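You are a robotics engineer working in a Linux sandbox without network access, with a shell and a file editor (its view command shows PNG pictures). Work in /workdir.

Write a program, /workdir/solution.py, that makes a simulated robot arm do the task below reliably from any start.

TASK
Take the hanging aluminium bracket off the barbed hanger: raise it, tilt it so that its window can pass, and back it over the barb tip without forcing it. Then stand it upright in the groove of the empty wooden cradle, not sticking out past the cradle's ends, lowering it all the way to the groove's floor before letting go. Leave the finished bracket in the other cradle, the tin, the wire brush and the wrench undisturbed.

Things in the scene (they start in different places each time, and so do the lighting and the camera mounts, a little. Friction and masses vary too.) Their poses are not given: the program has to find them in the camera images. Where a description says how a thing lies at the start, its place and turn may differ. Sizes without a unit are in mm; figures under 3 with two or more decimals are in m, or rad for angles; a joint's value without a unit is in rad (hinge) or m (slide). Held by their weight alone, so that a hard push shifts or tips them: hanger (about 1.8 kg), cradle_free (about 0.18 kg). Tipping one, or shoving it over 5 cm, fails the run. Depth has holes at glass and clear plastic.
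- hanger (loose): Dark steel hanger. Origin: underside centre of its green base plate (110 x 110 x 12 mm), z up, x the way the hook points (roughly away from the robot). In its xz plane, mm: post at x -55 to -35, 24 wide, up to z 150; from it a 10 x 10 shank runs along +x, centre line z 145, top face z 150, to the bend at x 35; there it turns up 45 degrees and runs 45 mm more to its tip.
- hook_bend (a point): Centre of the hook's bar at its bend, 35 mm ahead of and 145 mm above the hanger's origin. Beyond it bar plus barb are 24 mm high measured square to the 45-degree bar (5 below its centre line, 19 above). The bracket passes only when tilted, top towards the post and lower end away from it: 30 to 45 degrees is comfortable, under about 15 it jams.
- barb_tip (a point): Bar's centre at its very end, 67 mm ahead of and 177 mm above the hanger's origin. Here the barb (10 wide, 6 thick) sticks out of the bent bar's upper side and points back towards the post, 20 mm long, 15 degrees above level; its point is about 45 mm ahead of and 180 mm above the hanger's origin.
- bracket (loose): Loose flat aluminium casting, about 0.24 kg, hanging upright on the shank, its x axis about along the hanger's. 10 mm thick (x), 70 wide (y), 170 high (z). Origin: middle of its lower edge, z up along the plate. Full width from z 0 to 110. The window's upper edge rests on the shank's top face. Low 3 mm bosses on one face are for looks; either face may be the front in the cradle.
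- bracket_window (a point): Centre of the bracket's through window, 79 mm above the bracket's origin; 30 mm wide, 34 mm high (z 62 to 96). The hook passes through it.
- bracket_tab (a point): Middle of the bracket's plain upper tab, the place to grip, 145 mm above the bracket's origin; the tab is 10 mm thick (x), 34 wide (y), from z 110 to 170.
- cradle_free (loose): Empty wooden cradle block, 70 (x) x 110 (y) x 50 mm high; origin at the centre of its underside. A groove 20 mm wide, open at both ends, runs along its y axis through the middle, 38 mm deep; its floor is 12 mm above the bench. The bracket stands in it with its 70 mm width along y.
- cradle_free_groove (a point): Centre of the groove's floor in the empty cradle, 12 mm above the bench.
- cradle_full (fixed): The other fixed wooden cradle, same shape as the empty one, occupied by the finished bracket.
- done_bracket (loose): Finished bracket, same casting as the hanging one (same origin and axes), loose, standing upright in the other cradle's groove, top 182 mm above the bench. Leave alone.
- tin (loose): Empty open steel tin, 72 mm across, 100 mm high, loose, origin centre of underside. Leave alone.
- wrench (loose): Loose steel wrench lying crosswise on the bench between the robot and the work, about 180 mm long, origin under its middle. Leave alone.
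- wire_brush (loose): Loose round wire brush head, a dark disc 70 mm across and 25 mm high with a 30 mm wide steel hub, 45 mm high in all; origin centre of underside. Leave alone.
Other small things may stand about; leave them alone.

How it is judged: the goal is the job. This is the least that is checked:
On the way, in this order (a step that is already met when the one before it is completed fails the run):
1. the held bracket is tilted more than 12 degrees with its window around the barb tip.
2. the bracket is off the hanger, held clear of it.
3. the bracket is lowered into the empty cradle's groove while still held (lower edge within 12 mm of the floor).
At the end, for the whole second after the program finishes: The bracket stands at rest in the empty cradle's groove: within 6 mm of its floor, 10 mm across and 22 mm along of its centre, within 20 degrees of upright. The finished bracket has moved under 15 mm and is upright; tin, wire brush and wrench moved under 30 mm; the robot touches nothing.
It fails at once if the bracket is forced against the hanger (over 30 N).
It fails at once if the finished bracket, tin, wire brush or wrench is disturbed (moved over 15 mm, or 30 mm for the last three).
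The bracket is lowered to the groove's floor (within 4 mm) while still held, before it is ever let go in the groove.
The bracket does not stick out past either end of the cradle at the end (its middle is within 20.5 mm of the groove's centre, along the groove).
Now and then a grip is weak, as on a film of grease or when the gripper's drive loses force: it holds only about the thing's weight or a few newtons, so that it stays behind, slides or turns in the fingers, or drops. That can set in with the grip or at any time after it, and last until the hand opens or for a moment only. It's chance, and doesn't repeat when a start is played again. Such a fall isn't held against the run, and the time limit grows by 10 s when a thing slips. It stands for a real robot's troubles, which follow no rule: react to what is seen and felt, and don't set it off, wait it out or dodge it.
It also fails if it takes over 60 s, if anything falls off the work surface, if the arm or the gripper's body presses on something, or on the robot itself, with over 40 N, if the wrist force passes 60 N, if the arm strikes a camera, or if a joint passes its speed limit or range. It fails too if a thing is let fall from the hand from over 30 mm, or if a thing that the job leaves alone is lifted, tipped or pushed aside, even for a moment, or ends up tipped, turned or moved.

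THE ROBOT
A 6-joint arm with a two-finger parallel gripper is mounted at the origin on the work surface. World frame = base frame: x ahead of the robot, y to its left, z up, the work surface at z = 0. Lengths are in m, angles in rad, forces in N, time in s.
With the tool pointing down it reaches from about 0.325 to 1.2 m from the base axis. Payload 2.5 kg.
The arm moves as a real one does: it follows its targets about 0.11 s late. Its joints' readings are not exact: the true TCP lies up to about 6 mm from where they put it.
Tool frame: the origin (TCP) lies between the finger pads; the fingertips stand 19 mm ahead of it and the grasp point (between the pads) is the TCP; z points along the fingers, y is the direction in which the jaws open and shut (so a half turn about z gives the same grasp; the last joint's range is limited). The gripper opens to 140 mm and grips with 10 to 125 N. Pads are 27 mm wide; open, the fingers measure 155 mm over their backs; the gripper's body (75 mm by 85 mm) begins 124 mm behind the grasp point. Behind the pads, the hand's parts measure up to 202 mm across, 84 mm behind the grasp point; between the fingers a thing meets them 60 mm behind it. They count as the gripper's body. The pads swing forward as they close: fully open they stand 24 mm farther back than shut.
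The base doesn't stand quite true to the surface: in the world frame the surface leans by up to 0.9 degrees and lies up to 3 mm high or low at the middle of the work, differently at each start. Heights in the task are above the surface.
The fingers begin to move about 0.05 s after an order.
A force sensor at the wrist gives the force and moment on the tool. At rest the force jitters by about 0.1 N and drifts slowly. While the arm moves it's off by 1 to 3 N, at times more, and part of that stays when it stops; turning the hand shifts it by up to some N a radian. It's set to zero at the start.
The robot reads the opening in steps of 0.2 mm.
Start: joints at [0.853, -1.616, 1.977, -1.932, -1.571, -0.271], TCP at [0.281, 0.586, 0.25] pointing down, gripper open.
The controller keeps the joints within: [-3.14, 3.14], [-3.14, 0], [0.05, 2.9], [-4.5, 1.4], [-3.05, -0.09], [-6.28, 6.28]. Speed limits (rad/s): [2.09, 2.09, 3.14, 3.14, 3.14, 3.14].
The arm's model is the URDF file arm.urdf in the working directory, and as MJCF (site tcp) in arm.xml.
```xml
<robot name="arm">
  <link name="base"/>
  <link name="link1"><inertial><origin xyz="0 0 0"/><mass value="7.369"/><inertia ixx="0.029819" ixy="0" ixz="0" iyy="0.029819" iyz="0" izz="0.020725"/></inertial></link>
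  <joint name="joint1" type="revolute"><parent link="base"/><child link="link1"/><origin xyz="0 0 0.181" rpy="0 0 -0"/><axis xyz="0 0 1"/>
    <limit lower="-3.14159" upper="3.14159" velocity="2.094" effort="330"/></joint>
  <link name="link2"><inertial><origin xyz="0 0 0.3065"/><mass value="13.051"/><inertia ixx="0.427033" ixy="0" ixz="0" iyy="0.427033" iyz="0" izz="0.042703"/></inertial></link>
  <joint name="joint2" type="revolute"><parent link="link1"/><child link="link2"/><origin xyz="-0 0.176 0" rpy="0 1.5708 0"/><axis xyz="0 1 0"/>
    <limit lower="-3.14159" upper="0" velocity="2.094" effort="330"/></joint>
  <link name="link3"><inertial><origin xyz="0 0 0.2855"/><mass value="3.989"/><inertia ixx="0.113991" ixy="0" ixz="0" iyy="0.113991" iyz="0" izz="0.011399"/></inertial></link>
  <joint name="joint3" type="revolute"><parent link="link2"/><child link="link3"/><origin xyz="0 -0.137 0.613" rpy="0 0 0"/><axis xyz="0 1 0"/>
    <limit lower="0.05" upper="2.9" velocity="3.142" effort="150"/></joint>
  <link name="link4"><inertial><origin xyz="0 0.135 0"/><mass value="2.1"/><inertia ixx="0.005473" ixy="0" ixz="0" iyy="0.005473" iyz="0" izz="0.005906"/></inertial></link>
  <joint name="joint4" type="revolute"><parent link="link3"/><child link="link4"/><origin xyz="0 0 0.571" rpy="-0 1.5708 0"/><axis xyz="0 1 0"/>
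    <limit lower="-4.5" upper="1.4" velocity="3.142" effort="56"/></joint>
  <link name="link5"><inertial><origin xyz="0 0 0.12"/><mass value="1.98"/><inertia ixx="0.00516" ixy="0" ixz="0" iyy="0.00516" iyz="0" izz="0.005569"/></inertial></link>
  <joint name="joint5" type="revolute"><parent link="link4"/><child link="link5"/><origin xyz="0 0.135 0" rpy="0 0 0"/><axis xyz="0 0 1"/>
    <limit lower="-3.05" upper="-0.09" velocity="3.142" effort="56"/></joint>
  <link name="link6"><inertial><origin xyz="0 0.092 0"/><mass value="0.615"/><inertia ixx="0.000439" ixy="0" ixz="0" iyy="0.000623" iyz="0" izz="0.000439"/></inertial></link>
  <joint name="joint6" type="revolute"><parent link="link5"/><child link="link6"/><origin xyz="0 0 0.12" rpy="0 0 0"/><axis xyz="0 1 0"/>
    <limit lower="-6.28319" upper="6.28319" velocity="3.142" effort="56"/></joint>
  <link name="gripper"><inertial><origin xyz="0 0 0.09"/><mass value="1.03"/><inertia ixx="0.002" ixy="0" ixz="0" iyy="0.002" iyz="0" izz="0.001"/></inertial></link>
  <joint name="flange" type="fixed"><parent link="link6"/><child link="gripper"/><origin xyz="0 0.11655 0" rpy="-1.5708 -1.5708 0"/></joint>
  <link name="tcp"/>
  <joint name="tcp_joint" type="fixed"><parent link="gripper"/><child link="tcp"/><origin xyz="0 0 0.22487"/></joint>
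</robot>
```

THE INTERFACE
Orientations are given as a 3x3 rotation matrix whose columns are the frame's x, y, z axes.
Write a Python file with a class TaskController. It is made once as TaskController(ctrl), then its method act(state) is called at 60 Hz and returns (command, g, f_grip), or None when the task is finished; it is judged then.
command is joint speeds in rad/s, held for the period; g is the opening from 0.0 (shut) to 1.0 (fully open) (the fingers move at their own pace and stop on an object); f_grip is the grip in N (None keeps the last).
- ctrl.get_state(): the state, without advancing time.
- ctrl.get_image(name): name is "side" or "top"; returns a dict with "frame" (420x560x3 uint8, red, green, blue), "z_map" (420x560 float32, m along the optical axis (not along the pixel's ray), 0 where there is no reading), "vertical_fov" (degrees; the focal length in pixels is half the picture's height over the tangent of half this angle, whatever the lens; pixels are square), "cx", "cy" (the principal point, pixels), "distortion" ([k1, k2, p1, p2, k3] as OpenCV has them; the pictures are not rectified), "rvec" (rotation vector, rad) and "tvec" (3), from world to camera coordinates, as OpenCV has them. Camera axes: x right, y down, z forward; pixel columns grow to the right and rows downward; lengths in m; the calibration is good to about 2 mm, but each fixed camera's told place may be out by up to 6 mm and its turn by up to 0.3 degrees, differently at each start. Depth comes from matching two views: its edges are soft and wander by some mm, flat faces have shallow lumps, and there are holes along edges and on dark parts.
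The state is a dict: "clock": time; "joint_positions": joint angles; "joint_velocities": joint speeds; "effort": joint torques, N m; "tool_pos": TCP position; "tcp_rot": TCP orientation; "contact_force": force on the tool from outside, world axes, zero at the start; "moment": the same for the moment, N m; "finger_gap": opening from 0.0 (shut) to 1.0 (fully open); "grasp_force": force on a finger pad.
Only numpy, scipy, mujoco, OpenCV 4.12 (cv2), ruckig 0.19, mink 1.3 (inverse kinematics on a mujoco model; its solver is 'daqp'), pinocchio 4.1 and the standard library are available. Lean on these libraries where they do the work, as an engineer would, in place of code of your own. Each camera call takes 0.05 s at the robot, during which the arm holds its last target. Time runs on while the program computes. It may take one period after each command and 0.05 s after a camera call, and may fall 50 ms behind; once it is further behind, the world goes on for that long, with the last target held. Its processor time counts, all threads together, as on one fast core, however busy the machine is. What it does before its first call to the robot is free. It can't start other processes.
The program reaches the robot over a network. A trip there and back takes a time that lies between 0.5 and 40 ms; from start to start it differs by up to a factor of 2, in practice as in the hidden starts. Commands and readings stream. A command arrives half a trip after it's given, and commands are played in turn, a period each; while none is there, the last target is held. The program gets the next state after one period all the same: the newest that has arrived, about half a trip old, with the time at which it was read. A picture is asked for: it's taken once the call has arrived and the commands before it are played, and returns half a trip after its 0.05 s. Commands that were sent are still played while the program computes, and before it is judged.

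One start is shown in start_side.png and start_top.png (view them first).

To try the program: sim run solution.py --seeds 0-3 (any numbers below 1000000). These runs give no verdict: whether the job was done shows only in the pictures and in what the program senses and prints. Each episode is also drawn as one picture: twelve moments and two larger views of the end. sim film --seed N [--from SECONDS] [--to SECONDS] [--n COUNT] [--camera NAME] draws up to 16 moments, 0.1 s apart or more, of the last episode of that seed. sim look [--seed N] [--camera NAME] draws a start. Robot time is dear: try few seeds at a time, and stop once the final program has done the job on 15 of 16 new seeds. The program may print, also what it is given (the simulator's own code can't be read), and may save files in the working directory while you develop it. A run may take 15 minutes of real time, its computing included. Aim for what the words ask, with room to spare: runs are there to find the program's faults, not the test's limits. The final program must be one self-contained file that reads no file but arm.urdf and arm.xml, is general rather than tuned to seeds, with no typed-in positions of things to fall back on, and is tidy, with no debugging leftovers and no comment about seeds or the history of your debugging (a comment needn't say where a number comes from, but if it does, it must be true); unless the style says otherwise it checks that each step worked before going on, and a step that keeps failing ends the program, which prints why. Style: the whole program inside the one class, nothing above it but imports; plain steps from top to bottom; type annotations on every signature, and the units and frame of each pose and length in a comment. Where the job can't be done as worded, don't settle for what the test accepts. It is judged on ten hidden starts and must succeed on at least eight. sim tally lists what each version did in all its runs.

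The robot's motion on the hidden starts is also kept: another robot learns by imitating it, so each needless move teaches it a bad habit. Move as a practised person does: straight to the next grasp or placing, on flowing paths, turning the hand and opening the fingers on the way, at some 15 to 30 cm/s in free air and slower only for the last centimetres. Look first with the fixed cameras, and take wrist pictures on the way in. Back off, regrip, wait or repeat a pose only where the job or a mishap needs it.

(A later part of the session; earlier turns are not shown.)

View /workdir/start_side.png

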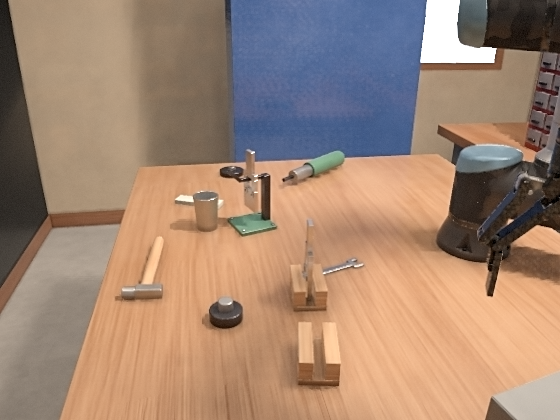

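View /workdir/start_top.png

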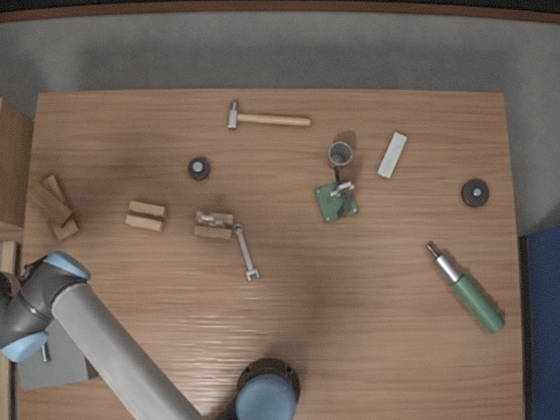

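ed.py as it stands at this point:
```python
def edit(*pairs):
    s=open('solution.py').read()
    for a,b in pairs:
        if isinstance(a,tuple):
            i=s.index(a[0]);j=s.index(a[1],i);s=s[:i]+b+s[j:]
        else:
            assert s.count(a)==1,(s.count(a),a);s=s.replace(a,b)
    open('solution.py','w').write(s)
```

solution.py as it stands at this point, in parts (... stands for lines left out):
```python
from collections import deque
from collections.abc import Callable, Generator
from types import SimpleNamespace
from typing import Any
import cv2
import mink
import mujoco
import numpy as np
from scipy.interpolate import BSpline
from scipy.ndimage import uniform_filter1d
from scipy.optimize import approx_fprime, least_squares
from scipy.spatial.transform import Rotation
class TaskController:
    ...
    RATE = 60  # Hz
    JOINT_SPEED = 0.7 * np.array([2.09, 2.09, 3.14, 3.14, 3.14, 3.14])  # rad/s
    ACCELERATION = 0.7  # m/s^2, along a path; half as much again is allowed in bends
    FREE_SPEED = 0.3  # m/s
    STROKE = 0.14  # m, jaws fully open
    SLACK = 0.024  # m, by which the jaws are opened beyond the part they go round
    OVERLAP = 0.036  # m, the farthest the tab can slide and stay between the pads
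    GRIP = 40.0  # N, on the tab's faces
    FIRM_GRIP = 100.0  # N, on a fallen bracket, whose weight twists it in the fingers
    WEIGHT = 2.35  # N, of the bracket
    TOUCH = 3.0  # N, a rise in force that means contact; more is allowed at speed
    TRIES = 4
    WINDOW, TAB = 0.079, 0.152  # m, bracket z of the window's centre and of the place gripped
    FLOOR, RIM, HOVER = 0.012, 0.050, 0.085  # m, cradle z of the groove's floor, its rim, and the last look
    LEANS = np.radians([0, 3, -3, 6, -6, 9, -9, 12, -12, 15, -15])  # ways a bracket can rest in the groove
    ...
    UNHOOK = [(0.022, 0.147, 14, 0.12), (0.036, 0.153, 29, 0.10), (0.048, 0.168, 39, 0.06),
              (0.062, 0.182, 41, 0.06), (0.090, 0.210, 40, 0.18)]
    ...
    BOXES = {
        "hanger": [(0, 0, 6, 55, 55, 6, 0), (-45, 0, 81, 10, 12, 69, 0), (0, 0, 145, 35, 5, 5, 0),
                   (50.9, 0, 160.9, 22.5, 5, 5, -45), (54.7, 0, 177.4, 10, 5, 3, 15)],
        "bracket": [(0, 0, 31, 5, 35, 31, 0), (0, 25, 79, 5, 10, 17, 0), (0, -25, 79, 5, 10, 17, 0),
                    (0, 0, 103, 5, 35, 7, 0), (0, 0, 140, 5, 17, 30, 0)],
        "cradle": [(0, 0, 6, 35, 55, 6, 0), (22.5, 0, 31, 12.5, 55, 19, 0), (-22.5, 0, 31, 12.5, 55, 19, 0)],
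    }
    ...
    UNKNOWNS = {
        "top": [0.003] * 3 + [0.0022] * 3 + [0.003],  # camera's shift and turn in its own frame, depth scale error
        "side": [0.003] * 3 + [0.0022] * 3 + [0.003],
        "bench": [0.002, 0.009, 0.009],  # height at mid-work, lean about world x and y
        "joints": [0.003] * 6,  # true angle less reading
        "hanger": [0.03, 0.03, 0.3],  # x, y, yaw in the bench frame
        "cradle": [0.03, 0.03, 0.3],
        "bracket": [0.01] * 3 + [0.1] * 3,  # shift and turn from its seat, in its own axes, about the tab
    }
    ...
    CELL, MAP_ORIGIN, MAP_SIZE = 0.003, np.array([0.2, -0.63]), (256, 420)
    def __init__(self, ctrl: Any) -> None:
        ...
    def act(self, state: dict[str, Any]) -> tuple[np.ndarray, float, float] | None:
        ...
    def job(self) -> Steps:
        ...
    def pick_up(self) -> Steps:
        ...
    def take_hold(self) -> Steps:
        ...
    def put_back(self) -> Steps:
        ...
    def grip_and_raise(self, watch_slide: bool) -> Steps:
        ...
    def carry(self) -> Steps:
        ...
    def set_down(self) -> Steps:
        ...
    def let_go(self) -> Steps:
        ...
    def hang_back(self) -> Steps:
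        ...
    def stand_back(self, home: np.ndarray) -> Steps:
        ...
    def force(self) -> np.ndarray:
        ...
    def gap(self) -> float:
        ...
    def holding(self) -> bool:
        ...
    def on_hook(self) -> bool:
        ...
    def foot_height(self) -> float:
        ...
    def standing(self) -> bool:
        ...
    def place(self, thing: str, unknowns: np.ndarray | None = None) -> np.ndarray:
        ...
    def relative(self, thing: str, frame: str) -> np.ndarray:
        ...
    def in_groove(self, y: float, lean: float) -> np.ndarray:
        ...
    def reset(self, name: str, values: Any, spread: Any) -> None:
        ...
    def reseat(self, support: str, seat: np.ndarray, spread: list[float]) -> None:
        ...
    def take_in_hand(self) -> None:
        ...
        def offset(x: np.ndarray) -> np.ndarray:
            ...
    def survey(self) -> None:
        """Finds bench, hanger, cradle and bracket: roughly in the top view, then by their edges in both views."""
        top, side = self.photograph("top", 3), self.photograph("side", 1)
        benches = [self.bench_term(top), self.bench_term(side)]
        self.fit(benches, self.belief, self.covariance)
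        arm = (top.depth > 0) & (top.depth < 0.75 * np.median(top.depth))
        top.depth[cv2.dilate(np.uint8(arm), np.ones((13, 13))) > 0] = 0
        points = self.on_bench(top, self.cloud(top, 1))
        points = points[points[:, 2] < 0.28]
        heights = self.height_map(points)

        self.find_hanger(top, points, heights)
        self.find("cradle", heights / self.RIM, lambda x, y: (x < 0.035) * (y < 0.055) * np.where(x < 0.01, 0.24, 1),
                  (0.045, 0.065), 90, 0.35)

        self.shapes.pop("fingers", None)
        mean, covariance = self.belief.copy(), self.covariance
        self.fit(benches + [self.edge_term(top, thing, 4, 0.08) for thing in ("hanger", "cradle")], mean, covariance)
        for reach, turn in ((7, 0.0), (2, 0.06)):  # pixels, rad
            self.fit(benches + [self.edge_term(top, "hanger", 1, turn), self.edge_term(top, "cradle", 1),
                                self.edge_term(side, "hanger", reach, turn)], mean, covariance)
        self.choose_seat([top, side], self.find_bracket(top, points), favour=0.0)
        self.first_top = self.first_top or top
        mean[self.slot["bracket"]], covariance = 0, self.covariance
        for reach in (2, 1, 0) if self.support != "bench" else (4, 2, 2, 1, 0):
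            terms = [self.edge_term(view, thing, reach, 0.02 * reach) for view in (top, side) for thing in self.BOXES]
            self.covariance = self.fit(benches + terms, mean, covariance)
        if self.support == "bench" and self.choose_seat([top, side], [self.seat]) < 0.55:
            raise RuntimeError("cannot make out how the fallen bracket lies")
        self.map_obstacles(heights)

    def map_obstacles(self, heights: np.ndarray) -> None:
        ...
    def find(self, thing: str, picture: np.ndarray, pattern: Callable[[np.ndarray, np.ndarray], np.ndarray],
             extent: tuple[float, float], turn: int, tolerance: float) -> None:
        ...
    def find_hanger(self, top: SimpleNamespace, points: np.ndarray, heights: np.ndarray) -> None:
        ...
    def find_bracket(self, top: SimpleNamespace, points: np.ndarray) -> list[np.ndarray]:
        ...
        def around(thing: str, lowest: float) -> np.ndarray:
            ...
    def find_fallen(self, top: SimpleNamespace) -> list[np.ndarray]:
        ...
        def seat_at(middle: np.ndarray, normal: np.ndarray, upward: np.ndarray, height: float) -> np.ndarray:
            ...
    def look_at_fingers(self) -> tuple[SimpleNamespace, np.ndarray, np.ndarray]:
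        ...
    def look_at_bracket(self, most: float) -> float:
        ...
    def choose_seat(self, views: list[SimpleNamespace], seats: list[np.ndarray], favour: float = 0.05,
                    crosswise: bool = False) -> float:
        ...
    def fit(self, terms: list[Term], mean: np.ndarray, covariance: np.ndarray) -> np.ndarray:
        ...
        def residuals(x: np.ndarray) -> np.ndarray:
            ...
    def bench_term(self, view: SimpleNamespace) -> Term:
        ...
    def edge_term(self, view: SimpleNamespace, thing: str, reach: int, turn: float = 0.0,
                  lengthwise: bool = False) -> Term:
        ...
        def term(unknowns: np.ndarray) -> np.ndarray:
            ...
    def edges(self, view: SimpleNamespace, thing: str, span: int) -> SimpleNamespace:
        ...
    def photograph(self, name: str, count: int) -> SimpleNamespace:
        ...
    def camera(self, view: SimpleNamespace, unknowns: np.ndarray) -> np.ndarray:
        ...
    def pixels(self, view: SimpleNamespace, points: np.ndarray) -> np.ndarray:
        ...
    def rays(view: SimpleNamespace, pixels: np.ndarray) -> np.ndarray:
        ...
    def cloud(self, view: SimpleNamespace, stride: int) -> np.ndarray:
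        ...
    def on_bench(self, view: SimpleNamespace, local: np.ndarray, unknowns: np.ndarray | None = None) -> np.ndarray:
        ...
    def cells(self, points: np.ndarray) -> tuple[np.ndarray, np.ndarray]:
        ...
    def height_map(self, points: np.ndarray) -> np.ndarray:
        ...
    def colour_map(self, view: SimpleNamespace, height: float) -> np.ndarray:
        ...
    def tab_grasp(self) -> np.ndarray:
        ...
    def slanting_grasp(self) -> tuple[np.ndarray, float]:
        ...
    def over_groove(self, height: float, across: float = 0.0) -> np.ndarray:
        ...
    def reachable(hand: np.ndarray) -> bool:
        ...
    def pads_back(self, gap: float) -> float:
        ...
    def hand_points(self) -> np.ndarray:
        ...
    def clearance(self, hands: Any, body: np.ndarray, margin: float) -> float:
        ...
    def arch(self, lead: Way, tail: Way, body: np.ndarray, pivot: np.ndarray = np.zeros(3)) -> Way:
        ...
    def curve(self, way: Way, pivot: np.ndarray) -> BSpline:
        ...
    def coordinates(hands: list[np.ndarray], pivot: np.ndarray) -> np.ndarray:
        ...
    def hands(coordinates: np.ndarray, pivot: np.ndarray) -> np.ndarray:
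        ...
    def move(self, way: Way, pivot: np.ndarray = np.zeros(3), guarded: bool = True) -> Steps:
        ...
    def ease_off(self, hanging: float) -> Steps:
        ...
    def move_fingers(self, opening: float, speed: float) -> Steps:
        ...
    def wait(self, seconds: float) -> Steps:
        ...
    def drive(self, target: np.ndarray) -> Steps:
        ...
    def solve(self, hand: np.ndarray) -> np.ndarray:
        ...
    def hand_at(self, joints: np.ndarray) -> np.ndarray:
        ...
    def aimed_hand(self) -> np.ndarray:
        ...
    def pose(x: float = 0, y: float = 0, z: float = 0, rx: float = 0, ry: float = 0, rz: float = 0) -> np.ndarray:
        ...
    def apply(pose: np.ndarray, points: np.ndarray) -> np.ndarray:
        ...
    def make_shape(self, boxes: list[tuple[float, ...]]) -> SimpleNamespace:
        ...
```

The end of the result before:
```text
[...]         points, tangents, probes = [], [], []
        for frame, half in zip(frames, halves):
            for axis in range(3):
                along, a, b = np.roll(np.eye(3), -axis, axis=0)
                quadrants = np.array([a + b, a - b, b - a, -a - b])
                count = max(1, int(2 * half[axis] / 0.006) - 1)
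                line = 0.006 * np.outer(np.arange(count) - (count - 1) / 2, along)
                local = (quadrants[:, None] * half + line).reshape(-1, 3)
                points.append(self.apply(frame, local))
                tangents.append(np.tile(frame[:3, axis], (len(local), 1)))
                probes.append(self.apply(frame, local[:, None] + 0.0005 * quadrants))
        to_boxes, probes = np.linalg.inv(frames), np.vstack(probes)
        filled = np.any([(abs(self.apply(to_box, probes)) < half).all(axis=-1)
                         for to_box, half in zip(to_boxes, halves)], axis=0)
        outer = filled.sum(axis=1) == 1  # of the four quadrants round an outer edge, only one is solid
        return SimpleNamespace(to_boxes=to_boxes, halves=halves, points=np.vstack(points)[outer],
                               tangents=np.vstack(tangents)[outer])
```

```bash
cd /workdir && python - <<'E'
from ed import edit
edit(('''        if self.support == "bench" and self.choose_seat([top, side], [self.seat]) < 0.55:
            raise RuntimeError("cannot make out how the fallen bracket lies")
''','''        lowest = self.apply(self.relative("bracket", "bench"), self.shapes["bracket"].points)[:, 2].min()  # m, bench z
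        if self.support == "bench" and (lowest < -0.01 or self.choose_seat([top, side], [self.seat]) < 0.55):
            raise RuntimeError("cannot make out how the fallen bracket lies")
'''))
E
cat off3.py; OMP_NUM_THREADS=1 OPENBLAS_NUM_THREADS=1 python off3.py data/d_15806730345.pkl data/d_15805272056.pkl data/d_15846464733.pkl data/d_15539779949.pkl data/d_15539388844.pkl data/d_15030238505.pkl; md5sum solution.py
```

```text
import sys,pickle,time,cv2,numpy as np,dev
rows=[]
for f in sys.argv[1:]:
    log,pics=pickle.load(open(f,'rb'));i=[k for k,p in enumerate(pics) if p[1].name=='top'][1]
    t=dev.TaskController(None);t.__dict__.update(pics[i][2]);t.first_top=pics[0][1]
    for p in pics: p[1].depth=np.float32(p[1].depth)
    t.photograph=lambda n,c:(t.pics.append([0,0,0,0]),pics[i+(n=='side')][1])[1];t0=time.process_time()
    try:t.survey()
    except RuntimeError as e:print(e)
    print(time.process_time()-t0,t.place('bracket')[2]*100);row=[]
    for v in (pics[i][1],pics[i+1][1]):
        at=t.edges(v,'bracket',1).at;m=(at.min(0)+at.max(0))/2;k=4
        M=np.array([[k,0,200-k*m[0]],[0,k,200-k*m[1]]]);I=cv2.warpAffine(v.colour[...,::-1].astype(np.uint8),M,(400,400),flags=cv2.INTER_CUBIC)
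        for p in at: cv2.circle(I,tuple(np.int32((M@[*p,1])*16)),14,(0,0,255),-1,cv2.LINE_AA,4)
        rows.append(I)
rows+=[rows[0]*0]*(-len(rows)%4);cv2.imwrite('b.png',np.vstack([np.hstack(rows[i:i+4]) for i in range(0,len(rows),4)]))
 survey bench H [607.8 242.2 -19.1] C [ 460.5 -318.     3.6] B [ 452.9 -136.7   34.3]
1.069966753 [   1.4 -100.    -1.6    3.4]
 survey bench H [523.6 317.6  -9. ] C [655.3  45.3  56.7] B [ 458.  -286.4   37.7]
1.0544442059999999 [  -0.6 -100.    -2.6    4.1]
 survey bench H [391.5 352.5 114.7] C [ 529.8  105.7 -145.6] B [509.6 -33.   40.8]
1.060511248 [-3.8 99.9  1.1  4.1]
cannot make out how the fallen bracket lies
0.8560849199999998 [ 1.6 -3.  99.9 -1. ]
 survey bench H [ 410.1 -167.7  262.6] C [ 394.6  350.4 -310.3] B [479.  130.3   4.3]
0.8525701290000001 [100.   -0.8   1.4   0.1]
cannot make out how the fallen bracket lies
0.8291521479999995 [30.6 -1.9 95.2 -5.7]
2b46ac6998005f4d3ceb080d4a1e32bb  solution.py
```

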